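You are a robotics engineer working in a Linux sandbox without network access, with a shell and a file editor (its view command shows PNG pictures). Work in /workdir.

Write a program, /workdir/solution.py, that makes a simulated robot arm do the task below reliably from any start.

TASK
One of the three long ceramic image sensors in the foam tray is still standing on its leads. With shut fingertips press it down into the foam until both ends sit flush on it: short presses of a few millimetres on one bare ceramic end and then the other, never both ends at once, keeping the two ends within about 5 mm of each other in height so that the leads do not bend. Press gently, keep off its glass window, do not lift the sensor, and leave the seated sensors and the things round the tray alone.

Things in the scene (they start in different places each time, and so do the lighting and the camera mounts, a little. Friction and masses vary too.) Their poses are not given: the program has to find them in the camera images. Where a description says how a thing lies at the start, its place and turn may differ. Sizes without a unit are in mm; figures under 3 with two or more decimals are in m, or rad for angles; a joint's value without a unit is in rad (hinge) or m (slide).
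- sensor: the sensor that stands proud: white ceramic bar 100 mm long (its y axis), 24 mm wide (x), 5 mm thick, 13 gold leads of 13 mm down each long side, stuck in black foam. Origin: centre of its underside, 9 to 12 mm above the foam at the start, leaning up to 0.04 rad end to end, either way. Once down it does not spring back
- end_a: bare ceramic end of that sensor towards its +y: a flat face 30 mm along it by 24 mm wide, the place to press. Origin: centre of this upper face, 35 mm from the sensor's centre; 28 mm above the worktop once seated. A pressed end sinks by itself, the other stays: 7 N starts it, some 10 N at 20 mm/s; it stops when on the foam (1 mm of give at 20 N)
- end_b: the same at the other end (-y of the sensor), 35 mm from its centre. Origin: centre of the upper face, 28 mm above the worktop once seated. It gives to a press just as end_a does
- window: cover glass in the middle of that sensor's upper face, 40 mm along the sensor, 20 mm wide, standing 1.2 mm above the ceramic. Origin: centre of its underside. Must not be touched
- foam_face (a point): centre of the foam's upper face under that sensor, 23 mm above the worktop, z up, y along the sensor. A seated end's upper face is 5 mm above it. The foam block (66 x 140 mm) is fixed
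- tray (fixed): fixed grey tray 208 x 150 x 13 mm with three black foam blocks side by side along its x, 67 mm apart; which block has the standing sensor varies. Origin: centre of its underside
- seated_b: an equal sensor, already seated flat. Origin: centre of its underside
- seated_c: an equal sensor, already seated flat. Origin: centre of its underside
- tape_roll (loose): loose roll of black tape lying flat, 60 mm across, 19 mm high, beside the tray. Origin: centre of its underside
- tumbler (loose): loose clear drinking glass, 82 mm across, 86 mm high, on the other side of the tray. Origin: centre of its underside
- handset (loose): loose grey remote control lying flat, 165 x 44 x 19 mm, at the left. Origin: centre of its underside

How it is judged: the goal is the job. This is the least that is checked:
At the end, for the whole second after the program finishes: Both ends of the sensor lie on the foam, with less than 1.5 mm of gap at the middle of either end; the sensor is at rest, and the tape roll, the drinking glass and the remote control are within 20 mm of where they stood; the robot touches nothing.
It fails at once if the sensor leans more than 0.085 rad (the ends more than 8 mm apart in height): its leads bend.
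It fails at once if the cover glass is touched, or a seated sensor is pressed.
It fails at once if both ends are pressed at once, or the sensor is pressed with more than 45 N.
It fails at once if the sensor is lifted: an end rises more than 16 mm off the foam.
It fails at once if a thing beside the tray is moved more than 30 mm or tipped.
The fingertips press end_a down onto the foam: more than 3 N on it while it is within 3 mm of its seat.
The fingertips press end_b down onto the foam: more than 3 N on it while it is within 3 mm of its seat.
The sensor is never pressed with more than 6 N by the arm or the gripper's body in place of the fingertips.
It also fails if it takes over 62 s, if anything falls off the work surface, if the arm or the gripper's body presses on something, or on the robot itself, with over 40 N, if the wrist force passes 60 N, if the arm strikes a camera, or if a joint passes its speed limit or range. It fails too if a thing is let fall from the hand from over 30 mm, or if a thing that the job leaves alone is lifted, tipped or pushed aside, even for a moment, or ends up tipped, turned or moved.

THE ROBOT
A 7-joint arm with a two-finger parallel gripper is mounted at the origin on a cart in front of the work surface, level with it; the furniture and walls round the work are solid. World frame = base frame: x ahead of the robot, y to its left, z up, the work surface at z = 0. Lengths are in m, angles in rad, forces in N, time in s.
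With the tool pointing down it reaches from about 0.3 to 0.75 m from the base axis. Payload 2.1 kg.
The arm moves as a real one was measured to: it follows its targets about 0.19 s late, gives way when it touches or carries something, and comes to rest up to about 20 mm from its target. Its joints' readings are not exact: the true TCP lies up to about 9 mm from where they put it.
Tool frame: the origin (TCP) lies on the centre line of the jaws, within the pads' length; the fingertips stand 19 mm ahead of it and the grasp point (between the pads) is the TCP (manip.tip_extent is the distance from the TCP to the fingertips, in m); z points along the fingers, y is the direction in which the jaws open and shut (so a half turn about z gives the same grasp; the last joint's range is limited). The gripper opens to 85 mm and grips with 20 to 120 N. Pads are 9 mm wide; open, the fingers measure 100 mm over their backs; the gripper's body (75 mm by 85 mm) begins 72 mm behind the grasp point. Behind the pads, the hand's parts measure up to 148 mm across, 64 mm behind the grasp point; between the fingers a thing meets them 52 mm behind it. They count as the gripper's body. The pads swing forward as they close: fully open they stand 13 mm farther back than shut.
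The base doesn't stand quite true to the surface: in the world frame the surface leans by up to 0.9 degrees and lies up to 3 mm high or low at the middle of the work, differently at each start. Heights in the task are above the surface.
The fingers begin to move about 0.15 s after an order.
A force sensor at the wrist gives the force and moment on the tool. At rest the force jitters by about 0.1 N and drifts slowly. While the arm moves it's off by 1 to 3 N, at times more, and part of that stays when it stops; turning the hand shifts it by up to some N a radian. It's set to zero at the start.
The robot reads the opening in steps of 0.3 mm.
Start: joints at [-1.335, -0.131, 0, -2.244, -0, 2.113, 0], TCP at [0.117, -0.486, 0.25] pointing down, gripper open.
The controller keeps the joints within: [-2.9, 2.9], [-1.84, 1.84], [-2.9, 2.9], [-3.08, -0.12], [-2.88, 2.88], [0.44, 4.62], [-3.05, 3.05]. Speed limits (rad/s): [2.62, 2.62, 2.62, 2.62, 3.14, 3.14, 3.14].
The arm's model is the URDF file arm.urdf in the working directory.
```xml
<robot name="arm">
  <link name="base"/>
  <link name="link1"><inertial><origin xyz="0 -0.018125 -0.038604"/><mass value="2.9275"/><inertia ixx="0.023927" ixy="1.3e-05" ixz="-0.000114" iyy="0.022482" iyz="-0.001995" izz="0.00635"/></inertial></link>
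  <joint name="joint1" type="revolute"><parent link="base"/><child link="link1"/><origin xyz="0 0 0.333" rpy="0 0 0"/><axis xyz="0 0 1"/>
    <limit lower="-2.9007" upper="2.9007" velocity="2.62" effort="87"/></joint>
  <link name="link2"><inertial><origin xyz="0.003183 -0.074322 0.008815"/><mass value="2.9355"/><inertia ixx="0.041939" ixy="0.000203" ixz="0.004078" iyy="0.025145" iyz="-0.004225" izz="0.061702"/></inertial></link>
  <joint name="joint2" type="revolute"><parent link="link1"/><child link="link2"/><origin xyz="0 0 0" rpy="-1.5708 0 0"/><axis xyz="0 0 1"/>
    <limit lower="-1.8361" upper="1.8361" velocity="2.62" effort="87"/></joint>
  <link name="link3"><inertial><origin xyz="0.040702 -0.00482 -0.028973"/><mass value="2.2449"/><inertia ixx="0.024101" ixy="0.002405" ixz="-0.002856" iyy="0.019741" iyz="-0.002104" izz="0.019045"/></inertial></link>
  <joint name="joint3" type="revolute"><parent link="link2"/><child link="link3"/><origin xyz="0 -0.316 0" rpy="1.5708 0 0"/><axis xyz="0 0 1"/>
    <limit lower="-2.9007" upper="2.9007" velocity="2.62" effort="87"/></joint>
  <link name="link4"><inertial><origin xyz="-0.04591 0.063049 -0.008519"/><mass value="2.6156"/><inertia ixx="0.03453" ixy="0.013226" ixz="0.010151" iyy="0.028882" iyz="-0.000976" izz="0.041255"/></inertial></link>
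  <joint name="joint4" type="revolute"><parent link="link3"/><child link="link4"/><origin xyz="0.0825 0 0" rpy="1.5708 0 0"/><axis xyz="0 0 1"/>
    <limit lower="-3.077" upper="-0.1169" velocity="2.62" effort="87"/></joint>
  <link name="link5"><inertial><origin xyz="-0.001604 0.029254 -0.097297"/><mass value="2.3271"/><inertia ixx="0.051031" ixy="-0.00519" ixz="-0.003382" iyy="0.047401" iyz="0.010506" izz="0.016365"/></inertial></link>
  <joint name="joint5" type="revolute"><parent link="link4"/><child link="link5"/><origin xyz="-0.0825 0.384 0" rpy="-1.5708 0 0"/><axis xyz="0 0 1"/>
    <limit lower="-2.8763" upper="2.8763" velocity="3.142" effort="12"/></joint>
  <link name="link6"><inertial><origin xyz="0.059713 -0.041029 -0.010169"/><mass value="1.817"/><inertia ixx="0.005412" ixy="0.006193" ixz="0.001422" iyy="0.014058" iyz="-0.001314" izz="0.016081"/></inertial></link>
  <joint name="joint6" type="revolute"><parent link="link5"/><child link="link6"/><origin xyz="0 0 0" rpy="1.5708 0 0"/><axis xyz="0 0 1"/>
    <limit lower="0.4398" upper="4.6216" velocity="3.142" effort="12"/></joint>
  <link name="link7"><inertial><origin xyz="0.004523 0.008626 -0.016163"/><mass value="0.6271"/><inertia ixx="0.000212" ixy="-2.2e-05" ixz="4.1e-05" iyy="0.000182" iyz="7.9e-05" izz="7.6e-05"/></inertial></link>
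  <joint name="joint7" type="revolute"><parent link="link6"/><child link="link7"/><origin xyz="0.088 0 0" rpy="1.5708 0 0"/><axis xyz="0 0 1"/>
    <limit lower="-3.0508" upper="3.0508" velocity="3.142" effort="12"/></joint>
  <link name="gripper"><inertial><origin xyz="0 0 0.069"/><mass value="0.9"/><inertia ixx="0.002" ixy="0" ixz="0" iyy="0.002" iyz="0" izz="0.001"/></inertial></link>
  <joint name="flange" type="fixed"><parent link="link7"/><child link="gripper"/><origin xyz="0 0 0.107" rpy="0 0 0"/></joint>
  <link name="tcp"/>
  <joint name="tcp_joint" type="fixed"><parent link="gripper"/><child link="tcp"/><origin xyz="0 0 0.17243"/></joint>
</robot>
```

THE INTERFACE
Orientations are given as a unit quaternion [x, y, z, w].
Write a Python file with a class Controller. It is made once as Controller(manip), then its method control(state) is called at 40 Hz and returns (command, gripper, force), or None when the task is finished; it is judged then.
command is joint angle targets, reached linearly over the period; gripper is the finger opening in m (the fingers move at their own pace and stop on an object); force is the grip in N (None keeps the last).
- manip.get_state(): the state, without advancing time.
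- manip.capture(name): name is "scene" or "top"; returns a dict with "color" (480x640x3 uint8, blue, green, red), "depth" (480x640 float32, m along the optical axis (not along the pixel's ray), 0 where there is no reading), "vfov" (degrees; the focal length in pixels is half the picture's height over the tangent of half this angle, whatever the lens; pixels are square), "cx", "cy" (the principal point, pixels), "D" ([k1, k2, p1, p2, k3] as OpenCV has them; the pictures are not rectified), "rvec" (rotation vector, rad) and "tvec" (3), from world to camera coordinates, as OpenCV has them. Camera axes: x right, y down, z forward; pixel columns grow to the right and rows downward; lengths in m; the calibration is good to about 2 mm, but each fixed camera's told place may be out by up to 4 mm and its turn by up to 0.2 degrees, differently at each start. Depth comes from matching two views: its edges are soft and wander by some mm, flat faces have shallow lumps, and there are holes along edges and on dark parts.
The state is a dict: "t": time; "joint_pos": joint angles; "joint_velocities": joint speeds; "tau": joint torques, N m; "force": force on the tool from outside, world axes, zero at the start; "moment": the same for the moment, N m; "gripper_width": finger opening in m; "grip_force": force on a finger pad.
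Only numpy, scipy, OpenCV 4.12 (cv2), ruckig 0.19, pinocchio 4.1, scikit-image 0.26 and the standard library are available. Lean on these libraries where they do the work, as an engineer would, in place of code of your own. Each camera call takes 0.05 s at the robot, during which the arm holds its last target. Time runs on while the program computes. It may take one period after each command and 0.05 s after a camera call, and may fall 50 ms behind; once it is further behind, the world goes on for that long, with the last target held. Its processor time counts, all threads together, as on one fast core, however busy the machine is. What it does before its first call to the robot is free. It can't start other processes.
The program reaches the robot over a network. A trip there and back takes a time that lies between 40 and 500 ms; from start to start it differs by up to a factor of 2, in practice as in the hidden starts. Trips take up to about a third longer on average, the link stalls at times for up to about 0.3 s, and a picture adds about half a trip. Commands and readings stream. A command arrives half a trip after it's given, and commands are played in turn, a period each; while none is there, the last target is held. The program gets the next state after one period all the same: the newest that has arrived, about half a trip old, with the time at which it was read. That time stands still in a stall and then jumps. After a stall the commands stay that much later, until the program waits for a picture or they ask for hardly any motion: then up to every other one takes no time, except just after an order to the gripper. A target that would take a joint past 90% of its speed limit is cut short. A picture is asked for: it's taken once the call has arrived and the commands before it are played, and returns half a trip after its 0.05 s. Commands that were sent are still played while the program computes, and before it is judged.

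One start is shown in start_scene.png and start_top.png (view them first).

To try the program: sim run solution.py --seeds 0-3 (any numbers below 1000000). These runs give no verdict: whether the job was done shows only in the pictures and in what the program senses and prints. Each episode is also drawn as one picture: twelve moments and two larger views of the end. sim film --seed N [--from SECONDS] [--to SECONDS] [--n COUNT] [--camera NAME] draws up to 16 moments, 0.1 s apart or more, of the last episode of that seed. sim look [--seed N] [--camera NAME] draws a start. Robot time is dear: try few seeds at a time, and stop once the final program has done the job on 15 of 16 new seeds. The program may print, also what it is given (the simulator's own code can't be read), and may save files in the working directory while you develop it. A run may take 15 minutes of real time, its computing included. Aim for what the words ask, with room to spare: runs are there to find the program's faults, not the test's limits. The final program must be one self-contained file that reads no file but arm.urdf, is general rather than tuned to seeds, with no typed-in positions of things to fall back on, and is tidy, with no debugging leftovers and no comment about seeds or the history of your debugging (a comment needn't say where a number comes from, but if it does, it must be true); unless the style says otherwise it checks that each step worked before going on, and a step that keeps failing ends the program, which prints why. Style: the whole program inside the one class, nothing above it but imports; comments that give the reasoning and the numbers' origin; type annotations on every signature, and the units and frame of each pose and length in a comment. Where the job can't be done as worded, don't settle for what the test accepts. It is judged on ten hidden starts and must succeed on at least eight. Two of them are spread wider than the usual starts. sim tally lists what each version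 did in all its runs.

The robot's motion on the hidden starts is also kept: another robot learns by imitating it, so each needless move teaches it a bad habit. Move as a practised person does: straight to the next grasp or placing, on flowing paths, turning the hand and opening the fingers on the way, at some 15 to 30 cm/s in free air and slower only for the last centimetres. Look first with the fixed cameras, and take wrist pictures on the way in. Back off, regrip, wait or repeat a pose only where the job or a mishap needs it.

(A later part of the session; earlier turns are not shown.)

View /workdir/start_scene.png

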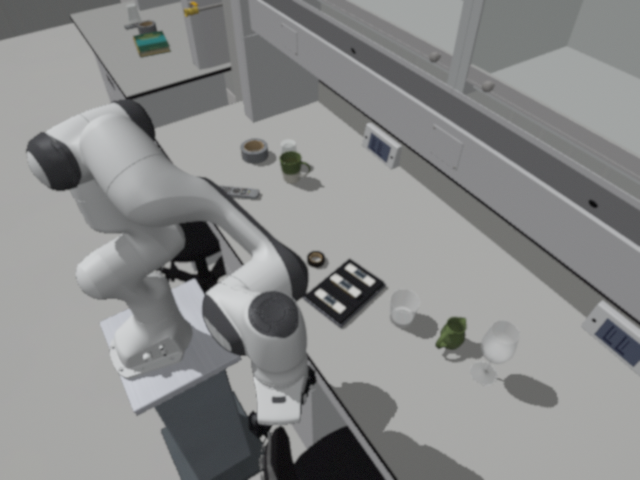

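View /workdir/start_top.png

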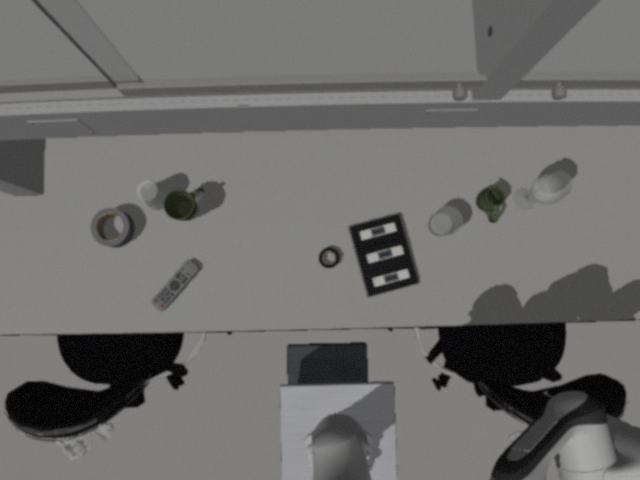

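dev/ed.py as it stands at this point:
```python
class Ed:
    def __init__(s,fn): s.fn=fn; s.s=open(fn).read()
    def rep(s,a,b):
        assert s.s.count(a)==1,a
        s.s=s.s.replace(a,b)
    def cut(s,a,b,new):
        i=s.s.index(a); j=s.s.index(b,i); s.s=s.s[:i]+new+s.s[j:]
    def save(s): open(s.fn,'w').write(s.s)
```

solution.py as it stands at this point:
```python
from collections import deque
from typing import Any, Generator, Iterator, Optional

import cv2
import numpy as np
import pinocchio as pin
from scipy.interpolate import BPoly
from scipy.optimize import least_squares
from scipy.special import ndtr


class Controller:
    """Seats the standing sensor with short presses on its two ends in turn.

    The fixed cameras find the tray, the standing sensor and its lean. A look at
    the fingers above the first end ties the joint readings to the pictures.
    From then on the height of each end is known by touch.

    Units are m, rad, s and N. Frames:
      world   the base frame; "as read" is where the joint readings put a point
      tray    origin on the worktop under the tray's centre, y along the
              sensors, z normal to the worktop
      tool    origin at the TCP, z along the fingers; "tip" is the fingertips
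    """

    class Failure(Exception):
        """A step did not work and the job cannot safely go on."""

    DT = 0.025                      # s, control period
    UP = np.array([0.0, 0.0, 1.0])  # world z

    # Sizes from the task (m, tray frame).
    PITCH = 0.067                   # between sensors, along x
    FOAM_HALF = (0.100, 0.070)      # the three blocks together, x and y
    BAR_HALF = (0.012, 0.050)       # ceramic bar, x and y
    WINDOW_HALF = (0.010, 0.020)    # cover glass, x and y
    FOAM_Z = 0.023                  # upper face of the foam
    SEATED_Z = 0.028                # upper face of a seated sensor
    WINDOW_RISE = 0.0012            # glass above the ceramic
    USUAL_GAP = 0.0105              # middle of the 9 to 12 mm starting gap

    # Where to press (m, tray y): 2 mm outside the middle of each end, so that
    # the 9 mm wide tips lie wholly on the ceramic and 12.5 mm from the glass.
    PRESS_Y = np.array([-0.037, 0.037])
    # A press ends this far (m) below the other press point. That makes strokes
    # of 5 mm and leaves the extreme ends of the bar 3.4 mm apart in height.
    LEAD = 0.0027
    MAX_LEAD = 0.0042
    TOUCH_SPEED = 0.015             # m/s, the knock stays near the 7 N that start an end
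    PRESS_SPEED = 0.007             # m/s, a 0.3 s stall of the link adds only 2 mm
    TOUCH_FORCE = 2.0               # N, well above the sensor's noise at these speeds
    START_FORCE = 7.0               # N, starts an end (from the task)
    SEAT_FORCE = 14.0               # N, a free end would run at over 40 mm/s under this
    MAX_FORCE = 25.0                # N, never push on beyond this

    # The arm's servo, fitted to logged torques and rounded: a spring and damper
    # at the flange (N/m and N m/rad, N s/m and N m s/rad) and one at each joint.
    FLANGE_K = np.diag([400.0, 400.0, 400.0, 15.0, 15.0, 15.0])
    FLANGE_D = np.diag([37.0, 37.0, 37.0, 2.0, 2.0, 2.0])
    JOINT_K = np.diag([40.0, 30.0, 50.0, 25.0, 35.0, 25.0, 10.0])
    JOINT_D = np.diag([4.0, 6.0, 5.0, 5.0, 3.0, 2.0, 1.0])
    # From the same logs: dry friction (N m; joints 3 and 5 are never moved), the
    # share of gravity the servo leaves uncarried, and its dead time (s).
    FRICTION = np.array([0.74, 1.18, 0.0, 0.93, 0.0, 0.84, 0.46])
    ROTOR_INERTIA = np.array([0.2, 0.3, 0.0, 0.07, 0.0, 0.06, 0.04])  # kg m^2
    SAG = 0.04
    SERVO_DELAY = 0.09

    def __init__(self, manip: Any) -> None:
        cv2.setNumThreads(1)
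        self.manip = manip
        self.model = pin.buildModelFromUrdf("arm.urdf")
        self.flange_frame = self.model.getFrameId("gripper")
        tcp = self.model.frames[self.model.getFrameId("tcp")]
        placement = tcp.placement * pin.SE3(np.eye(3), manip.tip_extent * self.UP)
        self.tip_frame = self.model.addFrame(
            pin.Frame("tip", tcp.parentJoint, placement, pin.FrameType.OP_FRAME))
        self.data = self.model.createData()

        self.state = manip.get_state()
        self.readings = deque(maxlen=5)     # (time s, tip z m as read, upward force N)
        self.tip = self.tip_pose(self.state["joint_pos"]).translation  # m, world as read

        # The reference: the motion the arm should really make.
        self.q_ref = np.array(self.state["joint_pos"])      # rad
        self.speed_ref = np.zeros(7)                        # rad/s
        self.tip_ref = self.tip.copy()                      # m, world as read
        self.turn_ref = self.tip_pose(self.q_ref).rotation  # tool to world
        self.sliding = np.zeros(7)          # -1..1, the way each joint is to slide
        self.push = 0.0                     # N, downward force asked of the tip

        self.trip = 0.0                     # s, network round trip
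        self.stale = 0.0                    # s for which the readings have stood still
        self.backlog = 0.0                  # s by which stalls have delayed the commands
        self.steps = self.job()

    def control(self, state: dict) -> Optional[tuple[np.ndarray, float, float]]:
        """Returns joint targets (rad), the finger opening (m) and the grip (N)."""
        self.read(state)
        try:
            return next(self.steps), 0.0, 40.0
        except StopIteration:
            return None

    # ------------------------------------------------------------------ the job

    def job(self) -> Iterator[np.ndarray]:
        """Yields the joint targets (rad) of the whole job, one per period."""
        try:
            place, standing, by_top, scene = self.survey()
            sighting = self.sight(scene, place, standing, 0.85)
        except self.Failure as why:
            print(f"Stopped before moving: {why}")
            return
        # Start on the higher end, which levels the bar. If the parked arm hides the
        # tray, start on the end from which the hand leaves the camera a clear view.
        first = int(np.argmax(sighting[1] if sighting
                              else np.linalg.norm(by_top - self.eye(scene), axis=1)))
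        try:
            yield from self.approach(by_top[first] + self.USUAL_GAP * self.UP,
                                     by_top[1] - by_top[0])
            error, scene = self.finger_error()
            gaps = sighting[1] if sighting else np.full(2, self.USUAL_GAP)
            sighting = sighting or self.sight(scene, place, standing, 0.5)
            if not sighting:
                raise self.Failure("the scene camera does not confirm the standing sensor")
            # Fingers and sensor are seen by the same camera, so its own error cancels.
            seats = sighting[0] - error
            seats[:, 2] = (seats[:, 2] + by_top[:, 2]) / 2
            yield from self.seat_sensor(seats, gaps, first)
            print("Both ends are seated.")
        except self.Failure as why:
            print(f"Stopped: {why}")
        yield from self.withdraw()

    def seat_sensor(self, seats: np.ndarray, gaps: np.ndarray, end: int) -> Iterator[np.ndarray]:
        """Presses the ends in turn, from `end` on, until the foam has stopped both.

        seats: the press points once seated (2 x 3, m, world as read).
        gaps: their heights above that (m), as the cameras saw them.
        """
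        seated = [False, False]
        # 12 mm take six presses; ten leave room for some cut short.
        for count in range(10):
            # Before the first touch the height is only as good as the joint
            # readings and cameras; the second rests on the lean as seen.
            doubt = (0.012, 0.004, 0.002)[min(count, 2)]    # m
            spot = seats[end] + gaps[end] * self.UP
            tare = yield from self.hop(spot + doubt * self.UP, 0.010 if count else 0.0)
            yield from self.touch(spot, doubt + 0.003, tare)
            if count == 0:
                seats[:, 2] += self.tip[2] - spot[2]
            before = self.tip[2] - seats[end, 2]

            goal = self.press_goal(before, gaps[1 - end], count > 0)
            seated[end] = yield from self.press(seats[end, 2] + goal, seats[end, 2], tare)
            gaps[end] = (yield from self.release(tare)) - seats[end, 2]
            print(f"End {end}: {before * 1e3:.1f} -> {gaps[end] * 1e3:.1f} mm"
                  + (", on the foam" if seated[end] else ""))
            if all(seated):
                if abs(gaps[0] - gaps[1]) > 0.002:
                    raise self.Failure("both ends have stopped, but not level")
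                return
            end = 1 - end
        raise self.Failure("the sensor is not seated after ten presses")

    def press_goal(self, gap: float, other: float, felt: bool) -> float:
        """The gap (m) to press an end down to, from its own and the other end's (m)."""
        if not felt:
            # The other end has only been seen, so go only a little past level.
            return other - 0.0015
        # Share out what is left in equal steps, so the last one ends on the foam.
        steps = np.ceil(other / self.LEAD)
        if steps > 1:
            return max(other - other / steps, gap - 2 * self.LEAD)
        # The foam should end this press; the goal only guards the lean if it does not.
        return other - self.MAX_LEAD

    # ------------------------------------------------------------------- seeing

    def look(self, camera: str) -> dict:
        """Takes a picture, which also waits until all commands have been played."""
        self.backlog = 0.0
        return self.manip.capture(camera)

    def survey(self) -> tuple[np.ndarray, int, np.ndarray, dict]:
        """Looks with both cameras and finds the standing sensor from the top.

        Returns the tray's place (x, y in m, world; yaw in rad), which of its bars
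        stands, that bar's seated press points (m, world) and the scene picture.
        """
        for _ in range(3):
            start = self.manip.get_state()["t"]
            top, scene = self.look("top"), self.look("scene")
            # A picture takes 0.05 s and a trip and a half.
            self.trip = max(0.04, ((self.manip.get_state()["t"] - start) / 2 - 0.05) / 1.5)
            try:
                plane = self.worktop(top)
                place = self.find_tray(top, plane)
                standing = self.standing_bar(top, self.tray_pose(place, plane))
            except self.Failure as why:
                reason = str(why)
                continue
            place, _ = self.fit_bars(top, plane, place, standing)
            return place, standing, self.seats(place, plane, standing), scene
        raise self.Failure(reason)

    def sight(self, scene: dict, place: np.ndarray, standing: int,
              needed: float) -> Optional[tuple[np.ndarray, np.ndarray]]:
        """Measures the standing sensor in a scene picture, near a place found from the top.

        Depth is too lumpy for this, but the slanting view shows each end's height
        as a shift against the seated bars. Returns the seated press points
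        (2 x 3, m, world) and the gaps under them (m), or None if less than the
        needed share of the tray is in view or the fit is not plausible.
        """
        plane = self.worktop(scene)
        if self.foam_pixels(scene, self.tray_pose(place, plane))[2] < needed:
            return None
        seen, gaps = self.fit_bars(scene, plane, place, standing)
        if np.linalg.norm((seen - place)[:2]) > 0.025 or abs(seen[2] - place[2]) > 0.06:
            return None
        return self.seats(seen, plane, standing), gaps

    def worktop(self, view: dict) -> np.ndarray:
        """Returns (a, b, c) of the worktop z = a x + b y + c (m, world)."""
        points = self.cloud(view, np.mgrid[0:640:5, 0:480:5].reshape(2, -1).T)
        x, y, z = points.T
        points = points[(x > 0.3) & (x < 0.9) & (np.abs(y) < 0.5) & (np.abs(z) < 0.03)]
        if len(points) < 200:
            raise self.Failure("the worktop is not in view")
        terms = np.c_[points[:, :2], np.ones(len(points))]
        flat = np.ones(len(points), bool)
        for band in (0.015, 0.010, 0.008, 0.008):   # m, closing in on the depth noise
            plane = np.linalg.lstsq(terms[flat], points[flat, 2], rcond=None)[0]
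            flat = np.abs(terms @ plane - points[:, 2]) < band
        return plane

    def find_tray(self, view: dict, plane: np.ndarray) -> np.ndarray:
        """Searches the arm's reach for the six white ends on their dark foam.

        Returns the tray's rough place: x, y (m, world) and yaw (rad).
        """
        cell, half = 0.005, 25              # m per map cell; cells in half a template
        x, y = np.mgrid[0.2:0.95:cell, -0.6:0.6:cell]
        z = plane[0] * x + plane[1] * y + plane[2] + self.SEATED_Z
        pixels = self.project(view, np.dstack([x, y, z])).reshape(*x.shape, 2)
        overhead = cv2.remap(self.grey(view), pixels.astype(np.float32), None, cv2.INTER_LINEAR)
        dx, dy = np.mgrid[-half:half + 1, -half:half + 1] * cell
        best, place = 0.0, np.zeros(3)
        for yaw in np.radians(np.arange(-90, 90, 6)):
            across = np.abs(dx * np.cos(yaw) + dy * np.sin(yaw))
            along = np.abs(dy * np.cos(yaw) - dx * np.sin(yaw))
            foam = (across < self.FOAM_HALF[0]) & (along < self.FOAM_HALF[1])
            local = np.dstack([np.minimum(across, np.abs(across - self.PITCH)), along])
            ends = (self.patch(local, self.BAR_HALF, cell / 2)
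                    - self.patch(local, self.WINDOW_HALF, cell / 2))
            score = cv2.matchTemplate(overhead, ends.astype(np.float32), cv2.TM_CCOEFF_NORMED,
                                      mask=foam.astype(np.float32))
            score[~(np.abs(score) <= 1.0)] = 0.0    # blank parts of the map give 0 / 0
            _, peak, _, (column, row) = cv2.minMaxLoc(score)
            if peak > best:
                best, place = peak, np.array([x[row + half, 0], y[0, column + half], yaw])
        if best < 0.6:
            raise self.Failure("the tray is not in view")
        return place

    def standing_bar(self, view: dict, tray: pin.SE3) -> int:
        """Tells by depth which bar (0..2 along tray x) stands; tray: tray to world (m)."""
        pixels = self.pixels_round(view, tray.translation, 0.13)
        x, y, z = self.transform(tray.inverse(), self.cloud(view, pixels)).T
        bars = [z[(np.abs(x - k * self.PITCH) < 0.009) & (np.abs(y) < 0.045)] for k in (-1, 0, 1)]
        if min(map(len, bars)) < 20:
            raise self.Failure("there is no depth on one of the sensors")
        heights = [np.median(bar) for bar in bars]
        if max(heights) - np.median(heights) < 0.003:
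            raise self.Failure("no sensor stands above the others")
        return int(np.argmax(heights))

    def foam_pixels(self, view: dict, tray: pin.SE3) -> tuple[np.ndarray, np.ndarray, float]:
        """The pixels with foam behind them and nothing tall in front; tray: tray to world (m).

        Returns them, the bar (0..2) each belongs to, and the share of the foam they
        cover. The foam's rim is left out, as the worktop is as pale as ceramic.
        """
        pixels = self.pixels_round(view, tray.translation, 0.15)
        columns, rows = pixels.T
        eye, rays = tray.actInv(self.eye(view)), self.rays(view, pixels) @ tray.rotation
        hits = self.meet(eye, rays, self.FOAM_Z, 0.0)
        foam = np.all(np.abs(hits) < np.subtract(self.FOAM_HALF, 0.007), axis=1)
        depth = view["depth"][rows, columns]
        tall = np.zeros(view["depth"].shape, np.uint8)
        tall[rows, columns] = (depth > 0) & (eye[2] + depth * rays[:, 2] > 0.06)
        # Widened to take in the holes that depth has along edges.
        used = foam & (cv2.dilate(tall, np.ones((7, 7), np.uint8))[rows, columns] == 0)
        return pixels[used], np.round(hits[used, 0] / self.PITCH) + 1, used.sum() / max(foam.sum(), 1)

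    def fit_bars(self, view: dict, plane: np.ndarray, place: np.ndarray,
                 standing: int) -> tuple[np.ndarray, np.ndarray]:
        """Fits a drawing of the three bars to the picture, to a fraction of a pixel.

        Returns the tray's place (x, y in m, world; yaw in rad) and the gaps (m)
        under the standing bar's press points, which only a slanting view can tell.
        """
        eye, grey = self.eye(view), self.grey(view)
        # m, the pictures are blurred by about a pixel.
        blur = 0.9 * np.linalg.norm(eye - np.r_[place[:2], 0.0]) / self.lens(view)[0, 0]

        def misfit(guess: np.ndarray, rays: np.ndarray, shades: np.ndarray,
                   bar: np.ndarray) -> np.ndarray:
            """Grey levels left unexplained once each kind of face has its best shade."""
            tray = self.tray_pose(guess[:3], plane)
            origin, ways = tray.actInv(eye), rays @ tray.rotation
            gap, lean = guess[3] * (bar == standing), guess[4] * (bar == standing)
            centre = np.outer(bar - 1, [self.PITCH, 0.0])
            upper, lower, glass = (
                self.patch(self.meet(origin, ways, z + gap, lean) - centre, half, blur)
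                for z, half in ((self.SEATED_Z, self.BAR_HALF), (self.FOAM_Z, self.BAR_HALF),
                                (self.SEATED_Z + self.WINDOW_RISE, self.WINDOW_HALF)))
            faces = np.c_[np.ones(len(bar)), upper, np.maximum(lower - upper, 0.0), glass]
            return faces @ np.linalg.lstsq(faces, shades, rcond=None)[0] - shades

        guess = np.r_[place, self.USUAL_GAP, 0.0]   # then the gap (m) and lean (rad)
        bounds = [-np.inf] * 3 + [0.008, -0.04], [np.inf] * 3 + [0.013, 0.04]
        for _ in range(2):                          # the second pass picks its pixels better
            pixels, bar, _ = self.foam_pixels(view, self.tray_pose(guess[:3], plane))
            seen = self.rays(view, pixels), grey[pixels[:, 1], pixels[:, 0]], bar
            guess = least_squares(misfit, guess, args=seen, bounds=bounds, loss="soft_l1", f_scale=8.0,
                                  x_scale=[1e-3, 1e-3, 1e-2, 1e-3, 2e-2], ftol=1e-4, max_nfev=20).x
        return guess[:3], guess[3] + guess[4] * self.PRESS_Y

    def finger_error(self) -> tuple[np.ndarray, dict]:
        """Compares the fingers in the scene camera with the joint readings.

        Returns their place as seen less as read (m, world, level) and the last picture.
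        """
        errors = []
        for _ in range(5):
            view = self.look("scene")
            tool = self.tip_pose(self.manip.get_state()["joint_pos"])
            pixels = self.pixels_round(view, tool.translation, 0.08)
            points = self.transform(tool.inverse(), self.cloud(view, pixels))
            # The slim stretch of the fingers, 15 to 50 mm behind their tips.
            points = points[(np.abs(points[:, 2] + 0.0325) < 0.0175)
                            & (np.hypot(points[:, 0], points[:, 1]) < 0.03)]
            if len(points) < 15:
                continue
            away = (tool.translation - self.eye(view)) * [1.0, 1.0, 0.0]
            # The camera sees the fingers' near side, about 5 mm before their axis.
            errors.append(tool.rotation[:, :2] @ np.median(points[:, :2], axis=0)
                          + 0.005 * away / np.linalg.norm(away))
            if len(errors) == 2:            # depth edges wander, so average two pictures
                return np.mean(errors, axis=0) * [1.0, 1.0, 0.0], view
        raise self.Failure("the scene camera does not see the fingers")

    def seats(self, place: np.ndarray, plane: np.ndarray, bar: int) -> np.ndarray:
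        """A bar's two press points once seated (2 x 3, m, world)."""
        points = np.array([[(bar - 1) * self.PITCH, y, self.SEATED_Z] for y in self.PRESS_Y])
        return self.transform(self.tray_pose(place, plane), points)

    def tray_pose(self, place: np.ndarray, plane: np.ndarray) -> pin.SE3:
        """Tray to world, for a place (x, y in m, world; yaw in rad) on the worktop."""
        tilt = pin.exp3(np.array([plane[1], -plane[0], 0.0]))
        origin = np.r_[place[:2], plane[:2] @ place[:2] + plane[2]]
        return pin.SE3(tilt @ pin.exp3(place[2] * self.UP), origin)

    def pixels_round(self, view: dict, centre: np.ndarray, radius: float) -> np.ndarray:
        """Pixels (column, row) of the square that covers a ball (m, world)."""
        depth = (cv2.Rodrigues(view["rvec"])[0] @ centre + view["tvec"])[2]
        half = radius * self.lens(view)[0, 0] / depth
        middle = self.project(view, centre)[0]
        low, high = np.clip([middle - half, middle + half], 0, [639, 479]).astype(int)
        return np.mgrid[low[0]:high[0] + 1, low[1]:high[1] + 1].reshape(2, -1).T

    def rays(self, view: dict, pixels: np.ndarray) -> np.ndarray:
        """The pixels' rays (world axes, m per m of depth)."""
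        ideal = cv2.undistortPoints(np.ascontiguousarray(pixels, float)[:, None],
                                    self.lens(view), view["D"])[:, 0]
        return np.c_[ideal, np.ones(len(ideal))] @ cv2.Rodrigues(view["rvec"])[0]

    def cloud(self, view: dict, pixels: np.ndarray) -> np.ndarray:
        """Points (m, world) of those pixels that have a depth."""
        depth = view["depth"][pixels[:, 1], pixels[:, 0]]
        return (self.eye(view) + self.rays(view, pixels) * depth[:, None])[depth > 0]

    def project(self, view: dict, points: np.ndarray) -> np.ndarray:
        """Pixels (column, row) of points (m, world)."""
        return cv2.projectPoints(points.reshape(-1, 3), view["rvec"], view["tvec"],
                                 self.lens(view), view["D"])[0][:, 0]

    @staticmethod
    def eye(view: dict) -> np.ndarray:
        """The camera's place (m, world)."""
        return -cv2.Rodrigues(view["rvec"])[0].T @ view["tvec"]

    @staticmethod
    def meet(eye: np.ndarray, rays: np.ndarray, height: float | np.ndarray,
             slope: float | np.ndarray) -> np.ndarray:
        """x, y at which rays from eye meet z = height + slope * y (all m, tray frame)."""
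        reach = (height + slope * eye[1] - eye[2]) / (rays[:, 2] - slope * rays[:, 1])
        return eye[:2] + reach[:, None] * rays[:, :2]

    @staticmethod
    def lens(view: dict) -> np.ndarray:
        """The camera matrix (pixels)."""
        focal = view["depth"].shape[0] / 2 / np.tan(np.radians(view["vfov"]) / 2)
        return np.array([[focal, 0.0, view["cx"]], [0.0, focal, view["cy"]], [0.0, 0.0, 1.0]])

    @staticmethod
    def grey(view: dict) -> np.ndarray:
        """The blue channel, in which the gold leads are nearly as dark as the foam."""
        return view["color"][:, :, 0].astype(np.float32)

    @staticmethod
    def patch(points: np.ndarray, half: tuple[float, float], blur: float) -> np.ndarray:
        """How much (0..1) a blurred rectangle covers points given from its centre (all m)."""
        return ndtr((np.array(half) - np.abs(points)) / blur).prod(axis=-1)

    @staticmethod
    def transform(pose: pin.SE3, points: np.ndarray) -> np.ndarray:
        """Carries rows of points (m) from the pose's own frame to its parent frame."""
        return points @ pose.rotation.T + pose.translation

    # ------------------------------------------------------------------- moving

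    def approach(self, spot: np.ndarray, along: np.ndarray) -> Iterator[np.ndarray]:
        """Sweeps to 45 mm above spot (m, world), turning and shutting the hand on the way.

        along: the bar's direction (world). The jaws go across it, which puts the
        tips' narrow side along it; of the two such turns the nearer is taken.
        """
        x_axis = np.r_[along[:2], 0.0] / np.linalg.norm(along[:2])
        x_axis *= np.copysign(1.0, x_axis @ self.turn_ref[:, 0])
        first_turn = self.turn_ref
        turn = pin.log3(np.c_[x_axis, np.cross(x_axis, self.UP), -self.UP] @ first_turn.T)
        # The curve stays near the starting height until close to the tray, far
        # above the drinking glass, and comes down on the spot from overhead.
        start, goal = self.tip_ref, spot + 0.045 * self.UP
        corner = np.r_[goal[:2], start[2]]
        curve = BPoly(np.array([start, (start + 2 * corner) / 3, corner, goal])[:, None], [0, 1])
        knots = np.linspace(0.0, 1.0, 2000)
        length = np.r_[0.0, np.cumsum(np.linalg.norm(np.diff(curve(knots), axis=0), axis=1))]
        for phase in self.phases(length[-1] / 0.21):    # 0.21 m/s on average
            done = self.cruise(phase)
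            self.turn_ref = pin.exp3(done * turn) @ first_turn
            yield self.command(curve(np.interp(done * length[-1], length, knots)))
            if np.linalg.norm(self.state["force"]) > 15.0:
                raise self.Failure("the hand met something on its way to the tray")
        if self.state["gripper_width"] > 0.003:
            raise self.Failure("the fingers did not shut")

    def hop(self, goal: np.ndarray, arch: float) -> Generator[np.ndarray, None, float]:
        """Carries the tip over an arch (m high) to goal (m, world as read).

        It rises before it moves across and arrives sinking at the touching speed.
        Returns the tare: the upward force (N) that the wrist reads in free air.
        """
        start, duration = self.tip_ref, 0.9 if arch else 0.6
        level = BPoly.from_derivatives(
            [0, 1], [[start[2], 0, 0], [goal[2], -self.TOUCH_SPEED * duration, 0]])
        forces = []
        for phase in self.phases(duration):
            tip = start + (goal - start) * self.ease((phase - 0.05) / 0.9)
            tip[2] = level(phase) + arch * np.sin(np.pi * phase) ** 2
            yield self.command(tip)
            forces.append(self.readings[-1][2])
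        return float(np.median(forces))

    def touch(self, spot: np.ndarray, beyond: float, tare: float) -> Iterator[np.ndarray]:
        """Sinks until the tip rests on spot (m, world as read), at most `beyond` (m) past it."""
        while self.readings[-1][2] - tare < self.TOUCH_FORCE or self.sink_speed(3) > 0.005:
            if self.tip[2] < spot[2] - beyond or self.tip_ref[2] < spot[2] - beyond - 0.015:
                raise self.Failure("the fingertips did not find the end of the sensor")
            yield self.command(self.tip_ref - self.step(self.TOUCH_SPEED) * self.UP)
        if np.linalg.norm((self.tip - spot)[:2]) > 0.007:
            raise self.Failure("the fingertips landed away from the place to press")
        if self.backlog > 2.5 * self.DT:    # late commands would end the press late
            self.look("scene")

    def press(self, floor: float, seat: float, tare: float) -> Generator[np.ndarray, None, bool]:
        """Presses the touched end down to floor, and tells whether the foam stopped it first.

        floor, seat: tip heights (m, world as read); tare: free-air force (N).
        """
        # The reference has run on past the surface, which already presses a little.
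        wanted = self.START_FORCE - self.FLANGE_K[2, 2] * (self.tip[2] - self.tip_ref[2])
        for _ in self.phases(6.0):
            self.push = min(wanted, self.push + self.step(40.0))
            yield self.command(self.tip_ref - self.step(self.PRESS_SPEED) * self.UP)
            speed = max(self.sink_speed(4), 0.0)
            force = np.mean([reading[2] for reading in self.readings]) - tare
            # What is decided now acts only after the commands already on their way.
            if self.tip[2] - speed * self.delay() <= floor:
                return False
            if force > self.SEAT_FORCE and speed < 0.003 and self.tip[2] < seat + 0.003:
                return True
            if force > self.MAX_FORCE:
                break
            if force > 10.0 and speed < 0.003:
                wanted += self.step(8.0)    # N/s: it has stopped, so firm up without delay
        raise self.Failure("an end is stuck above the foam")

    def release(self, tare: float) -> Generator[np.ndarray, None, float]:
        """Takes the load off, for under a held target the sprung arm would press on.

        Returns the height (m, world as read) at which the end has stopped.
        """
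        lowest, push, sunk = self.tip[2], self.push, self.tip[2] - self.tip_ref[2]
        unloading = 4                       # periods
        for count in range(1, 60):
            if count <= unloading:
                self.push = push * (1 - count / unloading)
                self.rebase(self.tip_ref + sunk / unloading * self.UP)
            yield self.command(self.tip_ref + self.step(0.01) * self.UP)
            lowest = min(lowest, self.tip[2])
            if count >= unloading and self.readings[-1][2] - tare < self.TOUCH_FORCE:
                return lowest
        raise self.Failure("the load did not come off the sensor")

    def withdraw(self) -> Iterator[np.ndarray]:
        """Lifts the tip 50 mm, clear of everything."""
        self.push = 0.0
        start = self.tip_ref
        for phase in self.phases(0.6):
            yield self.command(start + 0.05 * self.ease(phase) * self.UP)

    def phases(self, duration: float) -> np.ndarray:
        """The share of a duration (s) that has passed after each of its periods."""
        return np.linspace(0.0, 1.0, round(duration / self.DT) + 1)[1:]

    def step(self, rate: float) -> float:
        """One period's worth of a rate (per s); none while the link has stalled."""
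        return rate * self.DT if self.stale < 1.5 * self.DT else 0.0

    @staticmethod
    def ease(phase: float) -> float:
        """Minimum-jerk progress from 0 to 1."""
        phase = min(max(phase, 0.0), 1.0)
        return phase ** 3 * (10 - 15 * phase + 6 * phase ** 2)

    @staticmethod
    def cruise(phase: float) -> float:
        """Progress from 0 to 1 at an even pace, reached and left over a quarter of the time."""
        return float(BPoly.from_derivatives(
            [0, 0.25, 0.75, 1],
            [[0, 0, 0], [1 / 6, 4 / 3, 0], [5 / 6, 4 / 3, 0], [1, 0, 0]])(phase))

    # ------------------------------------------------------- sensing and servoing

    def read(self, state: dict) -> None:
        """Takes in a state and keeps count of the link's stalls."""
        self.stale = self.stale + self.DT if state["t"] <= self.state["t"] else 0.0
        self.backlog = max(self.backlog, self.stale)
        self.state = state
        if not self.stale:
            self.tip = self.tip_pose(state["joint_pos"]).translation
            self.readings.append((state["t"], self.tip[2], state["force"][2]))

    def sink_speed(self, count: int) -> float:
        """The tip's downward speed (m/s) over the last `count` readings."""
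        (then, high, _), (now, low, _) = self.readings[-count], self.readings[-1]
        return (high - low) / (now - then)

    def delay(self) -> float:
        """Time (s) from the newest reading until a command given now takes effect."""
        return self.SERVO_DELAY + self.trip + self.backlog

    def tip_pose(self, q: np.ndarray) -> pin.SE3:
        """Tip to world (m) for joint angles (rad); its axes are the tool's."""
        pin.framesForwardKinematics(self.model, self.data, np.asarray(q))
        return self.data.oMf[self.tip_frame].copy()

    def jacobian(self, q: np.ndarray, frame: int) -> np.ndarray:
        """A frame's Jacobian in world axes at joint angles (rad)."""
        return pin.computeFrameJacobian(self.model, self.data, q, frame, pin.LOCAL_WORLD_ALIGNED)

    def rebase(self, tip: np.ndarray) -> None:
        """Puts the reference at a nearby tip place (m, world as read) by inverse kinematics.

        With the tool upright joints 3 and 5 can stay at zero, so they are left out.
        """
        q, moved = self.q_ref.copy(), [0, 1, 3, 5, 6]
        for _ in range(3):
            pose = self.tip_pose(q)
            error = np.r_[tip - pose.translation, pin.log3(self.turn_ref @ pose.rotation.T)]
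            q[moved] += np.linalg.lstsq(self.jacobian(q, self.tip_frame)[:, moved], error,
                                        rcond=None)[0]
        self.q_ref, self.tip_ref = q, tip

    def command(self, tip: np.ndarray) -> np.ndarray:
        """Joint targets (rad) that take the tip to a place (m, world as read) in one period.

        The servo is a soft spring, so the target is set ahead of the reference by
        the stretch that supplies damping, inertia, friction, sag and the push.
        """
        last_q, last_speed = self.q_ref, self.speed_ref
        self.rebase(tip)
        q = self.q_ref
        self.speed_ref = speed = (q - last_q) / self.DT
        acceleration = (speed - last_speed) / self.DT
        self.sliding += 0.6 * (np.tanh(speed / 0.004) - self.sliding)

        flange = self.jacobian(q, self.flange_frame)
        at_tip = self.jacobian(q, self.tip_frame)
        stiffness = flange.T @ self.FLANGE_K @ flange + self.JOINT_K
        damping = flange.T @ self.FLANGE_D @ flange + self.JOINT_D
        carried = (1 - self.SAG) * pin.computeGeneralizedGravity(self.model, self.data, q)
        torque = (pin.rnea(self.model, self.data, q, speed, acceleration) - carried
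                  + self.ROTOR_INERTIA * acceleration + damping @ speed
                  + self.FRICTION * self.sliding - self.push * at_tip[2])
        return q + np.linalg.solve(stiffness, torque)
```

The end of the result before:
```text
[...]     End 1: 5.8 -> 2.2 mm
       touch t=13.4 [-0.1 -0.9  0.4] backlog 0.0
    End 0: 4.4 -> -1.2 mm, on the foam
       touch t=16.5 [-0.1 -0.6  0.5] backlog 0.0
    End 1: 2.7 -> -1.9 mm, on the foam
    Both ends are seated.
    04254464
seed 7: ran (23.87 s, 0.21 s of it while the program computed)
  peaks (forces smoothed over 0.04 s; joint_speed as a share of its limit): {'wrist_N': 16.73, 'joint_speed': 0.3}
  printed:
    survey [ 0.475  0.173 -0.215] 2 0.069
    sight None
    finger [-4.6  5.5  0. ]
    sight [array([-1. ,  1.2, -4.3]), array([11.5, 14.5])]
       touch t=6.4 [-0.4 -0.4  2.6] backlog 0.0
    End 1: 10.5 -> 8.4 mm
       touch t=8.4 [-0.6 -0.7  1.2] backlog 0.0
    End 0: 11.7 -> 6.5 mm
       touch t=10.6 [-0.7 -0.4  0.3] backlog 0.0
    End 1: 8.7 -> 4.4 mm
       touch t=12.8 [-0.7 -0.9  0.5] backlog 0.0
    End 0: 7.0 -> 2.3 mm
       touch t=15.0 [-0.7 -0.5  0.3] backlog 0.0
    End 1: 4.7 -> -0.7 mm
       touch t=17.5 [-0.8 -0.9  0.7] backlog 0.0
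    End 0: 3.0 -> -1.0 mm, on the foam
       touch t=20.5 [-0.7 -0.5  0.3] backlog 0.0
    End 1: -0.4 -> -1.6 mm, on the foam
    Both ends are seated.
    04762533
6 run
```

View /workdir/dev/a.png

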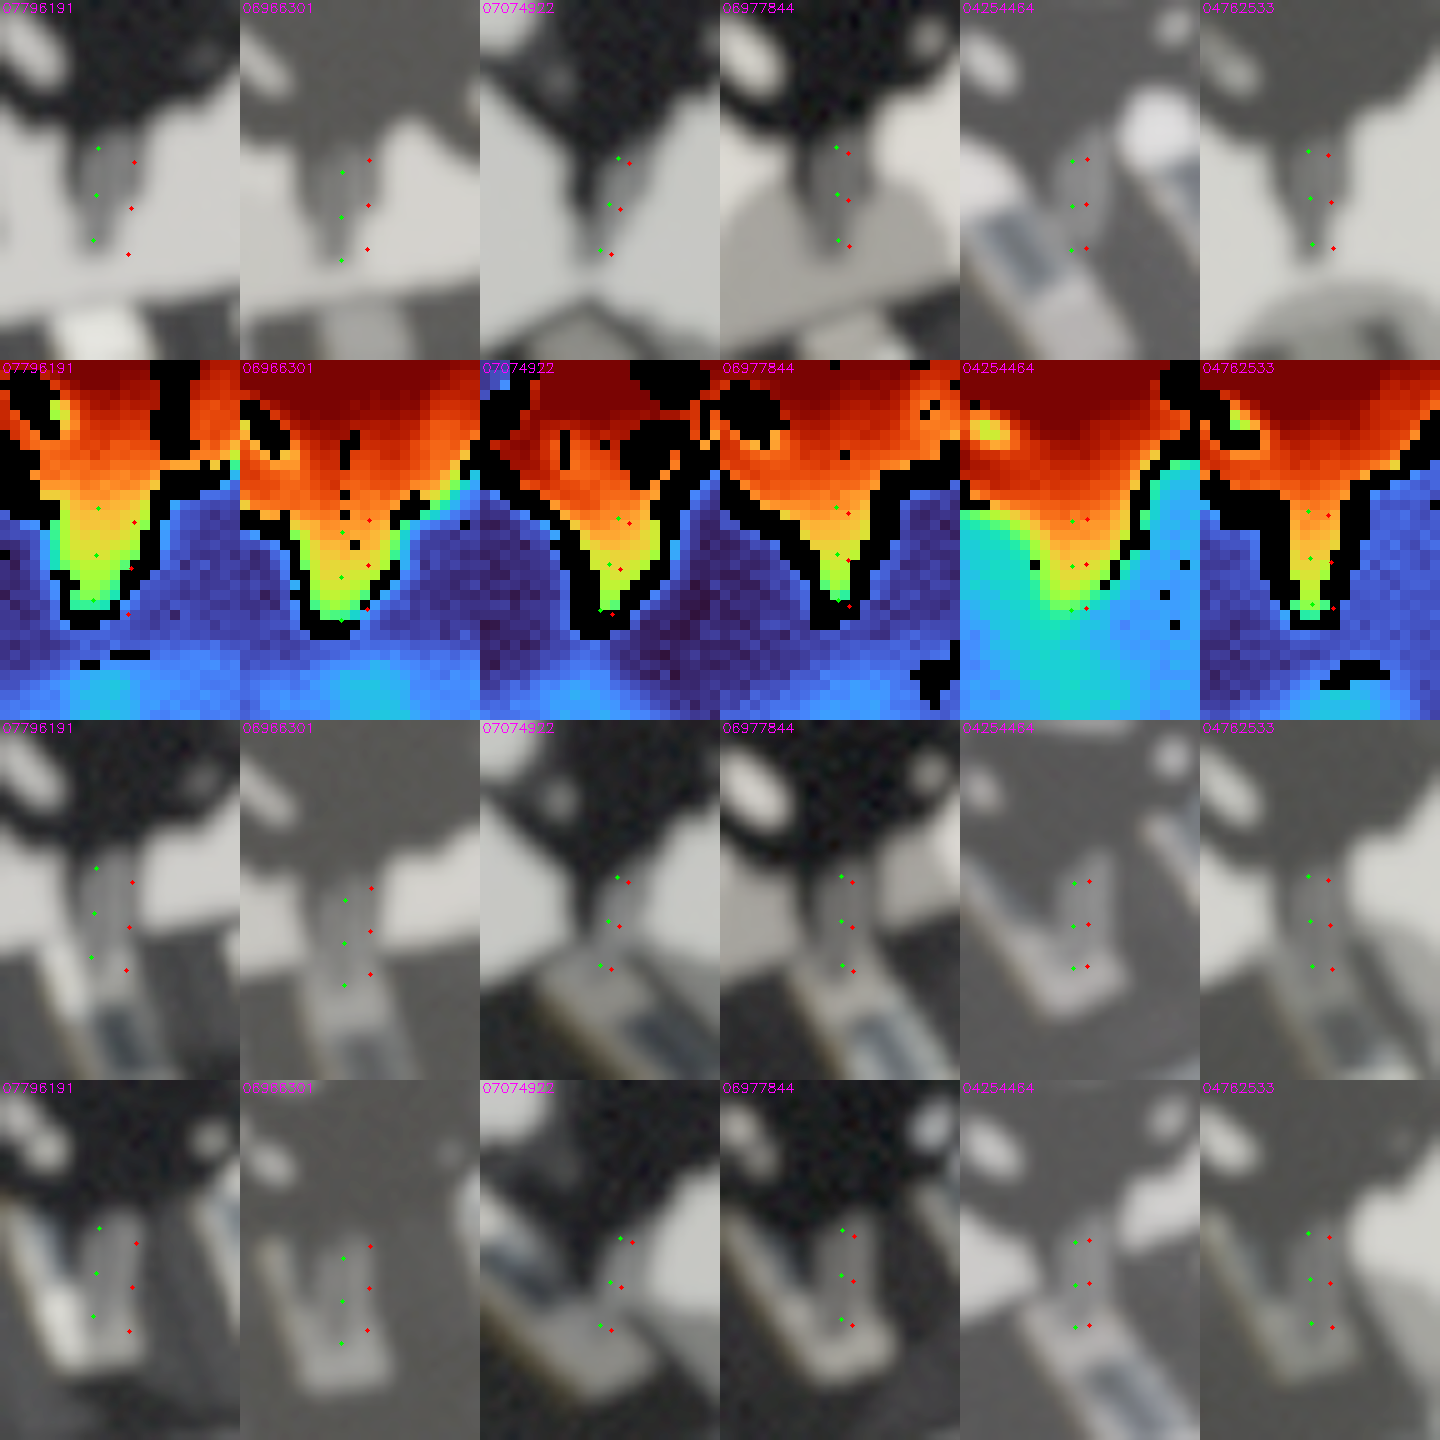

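```bash
cd /workdir; PYTHONPATH=dev python3 - <<'E'
from ed import *
e=Ed('solution.py')
e.cut("    # A press ends this far","    # The arm's servo",'''    # A press ends at most LEAD (m) below the other press point, which puts the
    # extreme ends of the bar 3.6 mm apart in height. The press that is to meet
    # the foam gives up at MAX_LEAD (m): 0.054 rad, where the leads bend at 0.085.
    LEAD = 0.0027
    MAX_LEAD = 0.004
    GIVE = 0.0005                   # m, an end under load reads about this much low (logged)
    TOUCH_SPEED = 0.015             # m/s, so the touch stays under the force that starts an end
    PRESS_SPEED = 0.008             # m/s
    CREEP_SPEED = 0.0035            # m/s, a 0.3 s stall of the link then adds only 1 mm
    TOUCH_FORCE = 2.5               # N, well above the wrist's noise at these speeds
    START_FORCE = 7.0               # N, starts an end (from the task)
    DRAG = 150.0                    # N s/m, from the task's 10 N at 20 mm/s
    SEAT_FORCE = 13.0               # N, a free end would run at 40 mm/s under this
    MAX_FORCE = 25.0                # N, never push on beyond this

''')
e.rep('''    # From the same logs: dry friction (N m; joints 3 and 5 are never moved), the
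    # share of gravity the servo leaves uncarried, and its dead time (s).
''','''    # From the same logs: dry friction (N m) and rotor inertia (kg m^2) of the joints
    # that move, the share of gravity the servo leaves uncarried, and its dead time (s).
''')
e.rep("0.04])  # kg m^2","0.04])")
e.rep('''            gaps = sighting[1] if sighting else''','''            # A picture taken now has the hand's shadow in it: good for place, not height.
            gaps = sighting[1] if sighting else''')
e.cut("        seated = [False, False]","    # ------------------------------------------------------------------- seeing",'''        seated = [False, False]
        # About six presses are needed; twelve leave room for some cut short by stalls.
        for count in range(12):
            # The first height is only as good as the joint readings and cameras, the
            # second as the lean that was seen. Later ones have been felt before.
            doubt = (0.014, 0.0045, 0.002)[min(count, 2)]   # m
            spot = seats[end] + gaps[end] * self.UP         # m, world as read
            tare = yield from self.hop(spot + doubt * self.UP)
            yield from self.touch(spot, min(doubt + 0.003, 0.012), tare)
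            if count < 2:
                # The cameras tell the mean gap well, so the seats lie that far below
                # the mean of the first two touches.
                shift = (self.tip[2] - spot[2]) / (count + 1)
                seats[:, 2] += shift
                gaps[1 - end] -= shift * count
            before = self.tip[2] - seats[end, 2]

            goal = self.press_goal(before, gaps[1 - end], count > 0)
            seated[end] = yield from self.press(seats[end, 2] + goal, seats[end, 2], tare)
            gaps[end] = (yield from self.release(tare)) - seats[end, 2]
            print(f"End {end}: {before * 1e3:.1f} -> {gaps[end] * 1e3:.1f} mm"
                  + (", on the foam" if seated[end] else ""))
            if all(seated):
                if abs(gaps[0] - gaps[1]) > 0.002:
                    raise self.Failure("both ends have stopped, but not level")
                return
            if not seated[1 - end]:
                end = 1 - end
        raise self.Failure("the sensor is not seated after twelve presses")

    def press_goal(self, gap: float, other: float, felt: bool) -> float:
        """The gap (m) to press an end down to, from its own and the other end's (m)."""
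        if not felt:
            # The other end's height is still uncertain, so go only a little past level.
            return other - 0.0013
        # Share out what is left in equal steps, so that the last one ends on the foam.
        left = other + self.GIVE
        steps = np.ceil((left - 0.0003) / self.LEAD)    # no extra step for a near miss
        if steps > 1:
            return max(other - min(left / steps, self.LEAD), gap - 2 * self.LEAD)
        return other - self.MAX_LEAD

''')
e.cut("    def hop(","    def release(",'''    def hop(self, goal: np.ndarray) -> Generator[np.ndarray, None, float]:
        """Carries the tip to goal (m, world as read), arriving at the touching speed.

        From one end to the other it arches 10 mm higher, over the glass.
        Returns the tare: the upward force (N) that the wrist reads in free air.
        """
        start = self.tip_ref
        crossing = np.linalg.norm((goal - start)[:2]) > 2 * self.WINDOW_HALF[1]
        arch, duration = (0.010, 0.85) if crossing else (0.0, 0.6)      # m, s
        level = BPoly.from_derivatives(
            [0, 1], [[start[2], 0, 0], [goal[2], -self.TOUCH_SPEED * duration, 0]])
        forces = []
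        for phase in self.phases(duration):
            tip = start + (goal - start) * self.ease((phase - 0.05) / 0.9)
            tip[2] = level(phase) + arch * np.sin(np.pi * phase) ** 2
            yield self.command(tip)
            forces.append(self.load(1))
        return float(np.median(forces))

    def touch(self, spot: np.ndarray, beyond: float, tare: float) -> Iterator[np.ndarray]:
        """Sinks until the tip rests on spot (m, world as read), at most `beyond` (m) past it."""
        # A moving arm misreads the force, so a small one counts only once the tip has stopped.
        while self.load(2) - tare < (self.TOUCH_FORCE if self.sink_speed(3) < 0.005
                                     else self.START_FORCE):
            if self.tip[2] < spot[2] - beyond or self.tip_ref[2] < spot[2] - beyond - 0.015:
                raise self.Failure("the fingertips did not find the end of the sensor")
            yield self.command(self.tip_ref - self.step(self.TOUCH_SPEED) * self.UP)
        if np.linalg.norm((self.tip - spot)[:2]) > 0.007:
            raise self.Failure("the fingertips landed away from the place to press")
        if self.backlog > 2.5 * self.DT:    # late commands would end the press late
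            self.look("scene")

    def press(self, floor: float, seat: float, tare: float) -> Generator[np.ndarray, None, bool]:
        """Presses the touched end down to floor, and tells whether the foam stopped it first.

        floor, seat: tip heights (m, world as read); tare: free-air force (N).
        """
        # The reference has run on past the surface, which already presses a little.
        # Start 1 N short: the sinking reference adds what this foam really needs.
        base = self.START_FORCE - 1.0 - self.FLANGE_K[2, 2] * (self.tip[2] - self.tip_ref[2])
        pace, due = self.PRESS_SPEED, self.tip[2]
        for _ in self.phases(6.0):
            if due < floor + 0.0015:
                pace = self.CREEP_SPEED
            self.push = min(base + self.DRAG * pace, self.push + self.step(40.0))
            yield self.command(self.tip_ref - self.step(pace) * self.UP)
            speed, force = max(self.sink_speed(4), 0.0), self.load(4) - tare
            # The height the tip will have reached before anything decided now acts.
            due = self.tip[2] - speed * self.delay()
            if due <= floor:
                return False
            if force > self.MAX_FORCE:
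                break
            if speed < 0.002:
                if force > self.SEAT_FORCE and self.tip[2] < seat + 0.003:
                    return True
                # N/s. Firm up gently while the end may still start, briskly once it is held.
                base += self.step(8.0 if force > 10.0 else 2.0)
        raise self.Failure("an end is stuck above the foam")

''')
e.rep("self.readings[-1][2] - tare < self.TOUCH_FORCE:\n                return lowest","self.load(1) - tare < self.TOUCH_FORCE:\n                return lowest")
e.rep('''    def sink_speed(''','''    def load(self, count: int) -> float:
        """The mean upward force (N) on the tool over the last `count` readings."""
        return float(np.mean([force for _, _, force in self.readings][-count:]))

    def sink_speed(''')
e.cut("    @staticmethod\n    def cruise","    # ------------------------------------------------------- sensing","")
e.rep('''        for phase in self.phases(length[-1] / 0.21):    # 0.21 m/s on average
            done = self.cruise(phase)
''','''        # An even 0.28 m/s, reached and left over a quarter of the time each.
        progress = BPoly.from_derivatives(
            [0, 0.25, 0.75, 1], [[0, 0, 0], [1 / 6, 4 / 3, 0], [5 / 6, 4 / 3, 0], [1, 0, 0]])
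        for phase in self.phases(length[-1] / 0.28 * 4 / 3):
            done = float(progress(phase))
''')
e.cut("        guess = np.r_[place, self.USUAL_GAP","        return guess[:3]",'''        # The place, then the gap (m) and lean (rad), held near the task's ranges.
        guess = np.r_[place, self.USUAL_GAP, 0.0]
        bounds = [-np.inf] * 3 + [0.008, -0.04], [np.inf] * 3 + [0.013, 0.04]
        for _ in range(2):                  # the second pass picks its pixels better
            pixels, bar, _ = self.foam_pixels(view, self.tray_pose(guess[:3], plane))
            seen = self.rays(view, pixels), grey[pixels[:, 1], pixels[:, 0]], bar
            guess = least_squares(
                misfit, guess, args=seen, bounds=bounds, loss="soft_l1", f_scale=8.0,
                x_scale=[1e-3, 1e-3, 1e-2, 1e-3, 2e-2], ftol=1e-4, max_nfev=20).x
''')
e.save()
E
export OMP_NUM_THREADS=1; (python3 dev/off.py 10 26 .2 > dev/o2.txt &  python3 dev/off.py 26 42 .2 > dev/o3.txt & python3 dev/off.py 0 10 0 > dev/o1.txt; wait); for f in 1 2 3; do awk '/^End/{n++} /^Stop/{print} /^seed/{print $0, n; n=0}' dev/o$f.txt; done
```

```text
seed 0 T 23.6 F0 7.7 maxlean 2.8 F 15.4 clear 7.8 h [-0.4 -0.4] 8
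seed 1 T 21.9 F0 6.7 maxlean 2.8 F 15.5 clear 7.8 h [-0.4 -0.4] 8
seed 2 T 20.0 F0 5.7 maxlean 2.4 F 15.9 clear 8.7 h [-0.5 -0.5] 7
seed 3 T 17.9 F0 6.0 maxlean 3.3 F 15.5 clear 7.7 h [-0.5 -0.5] 6
seed 4 T 19.8 F0 6.0 maxlean 2.7 F 15.5 clear 6.7 h [-0.5 -0.5] 7
seed 5 T 20.2 F0 5.6 maxlean 2.8 F 15.8 clear 9.3 h [-0.5 -0.5] 7
seed 6 T 17.7 F0 6.5 maxlean 2.9 F 15.9 clear 7.6 h [-0.5 -0.4] 6
seed 7 T 22.2 F0 8.0 maxlean 2.4 F 15.3 clear 7.2 h [-0.4 -0.3] 8
seed 8 T 20.8 F0 6.6 maxlean 2.0 F 15.5 clear 8.6 h [-0.4 -0.4] 7
seed 9 T 22.4 F0 8.3 maxlean 2.4 F 15.4 clear 9.7 h [-0.3 -0.4] 7
seed 10 T 25.2 F0 8.0 maxlean 2.1 F 15.2 clear 8.5 h [-0.4 -0.4] 7
seed 11 T 19.3 F0 5.9 maxlean 2.2 F 15.7 clear 6.5 h [-0.5 -0.5] 7
seed 12 T 17.9 F0 5.8 maxlean 2.5 F 15.7 clear 6.7 h [-0.5 -0.5] 6
seed 13 T 19.7 F0 5.5 maxlean 3.1 F 15.3 clear 6.5 h [-0.5 -0.5] 6
seed 14 T 24.5 F0 7.6 maxlean 2.1 F 15.4 clear 8.4 h [-0.4 -0.4] 8
seed 15 T 21.7 F0 6.5 maxlean 2.7 F 15.5 clear 8.0 h [-0.4 -0.4] 7
seed 16 T 21.8 F0 8.1 maxlean 2.6 F 15.4 clear 9.7 h [-0.4 -0.4] 5
seed 17 T 21.2 F0 7.3 maxlean 3.0 F 16.1 clear 7.3 h [-0.4 -0.4] 7
seed 18 T 24.1 F0 7.2 maxlean 2.8 F 15.6 clear 8.6 h [-0.4 -0.4] 7
seed 19 T 24.4 F0 7.1 maxlean 3.2 F 17.2 clear 6.4 h [-0.4 -0.5] 7
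seed 20 T 18.4 F0 8.5 maxlean 2.6 F 15.7 clear 7.7 h [-0.4 -0.3] 5
seed 21 T 23.6 F0 5.8 maxlean 2.1 F 15.7 clear 6.6 h [-0.5 -0.5] 9
seed 22 T 20.1 F0 8.0 maxlean 3.0 F 15.4 clear 9.6 h [-0.4 -0.3] 5
seed 23 T 17.7 F0 6.2 maxlean 2.3 F 15.4 clear 7.2 h [-0.4 -0.5] 6
seed 24 T 22.3 F0 5.8 maxlean 3.3 F 17.3 clear 9.3 h [-0.5 -0.6] 6
seed 25 T 25.9 F0 7.9 maxlean 2.8 F 15.7 clear 9.8 h [-0.4 -0.4] 8
seed 26 T 21.2 F0 6.0 maxlean 2.0 F 15.6 clear 8.1 h [-0.4 -0.5] 8
seed 27 T 21.6 F0 6.1 maxlean 2.8 F 15.6 clear 8.8 h [-0.5 -0.5] 7
seed 28 T 25.9 F0 8.4 maxlean 2.8 F 17.4 clear 8.3 h [-0.5 -0.3] 6
seed 29 T 29.2 F0 6.6 maxlean 2.2 F 15.4 clear 8.8 h [-0.4 -0.4] 9
seed 30 T 21.6 F0 5.8 maxlean 2.4 F 15.5 clear 8.4 h [-0.4 -0.5] 8
seed 31 T 19.8 F0 6.0 maxlean 2.3 F 15.7 clear 7.0 h [-0.5 -0.5] 7
seed 32 T 21.0 F0 7.5 maxlean 2.8 F 15.7 clear 6.8 h [-0.4 -0.4] 7
seed 33 T 20.7 F0 7.1 maxlean 2.4 F 15.4 clear 9.1 h [-0.4 -0.4] 6
seed 34 T 25.5 F0 8.2 maxlean 2.8 F 17.5 clear 8.2 h [-0.5 -0.4] 7
seed 35 T 25.2 F0 8.2 maxlean 2.6 F 17.1 clear 7.7 h [-0.4 -0.3] 7
seed 36 T 23.3 F0 8.1 maxlean 2.6 F 16.8 clear 9.5 h [-0.4 -0.4] 6
seed 37 T 21.7 F0 5.7 maxlean 2.3 F 17.2 clear 7.1 h [-0.5 -0.6] 6
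seed 38 T 22.5 F0 7.0 maxlean 2.8 F 18.2 clear 8.7 h [-0.4 -0.6] 8
seed 39 T 19.3 F0 6.2 maxlean 2.4 F 15.3 clear 6.5 h [-0.5 -0.4] 6
seed 40 T 18.9 F0 6.5 maxlean 2.7 F 15.8 clear 7.6 h [-0.4 -0.5] 6
seed 41 T 23.1 F0 7.3 maxlean 2.5 F 15.6 clear 8.5 h [-0.4 -0.4] 6
```

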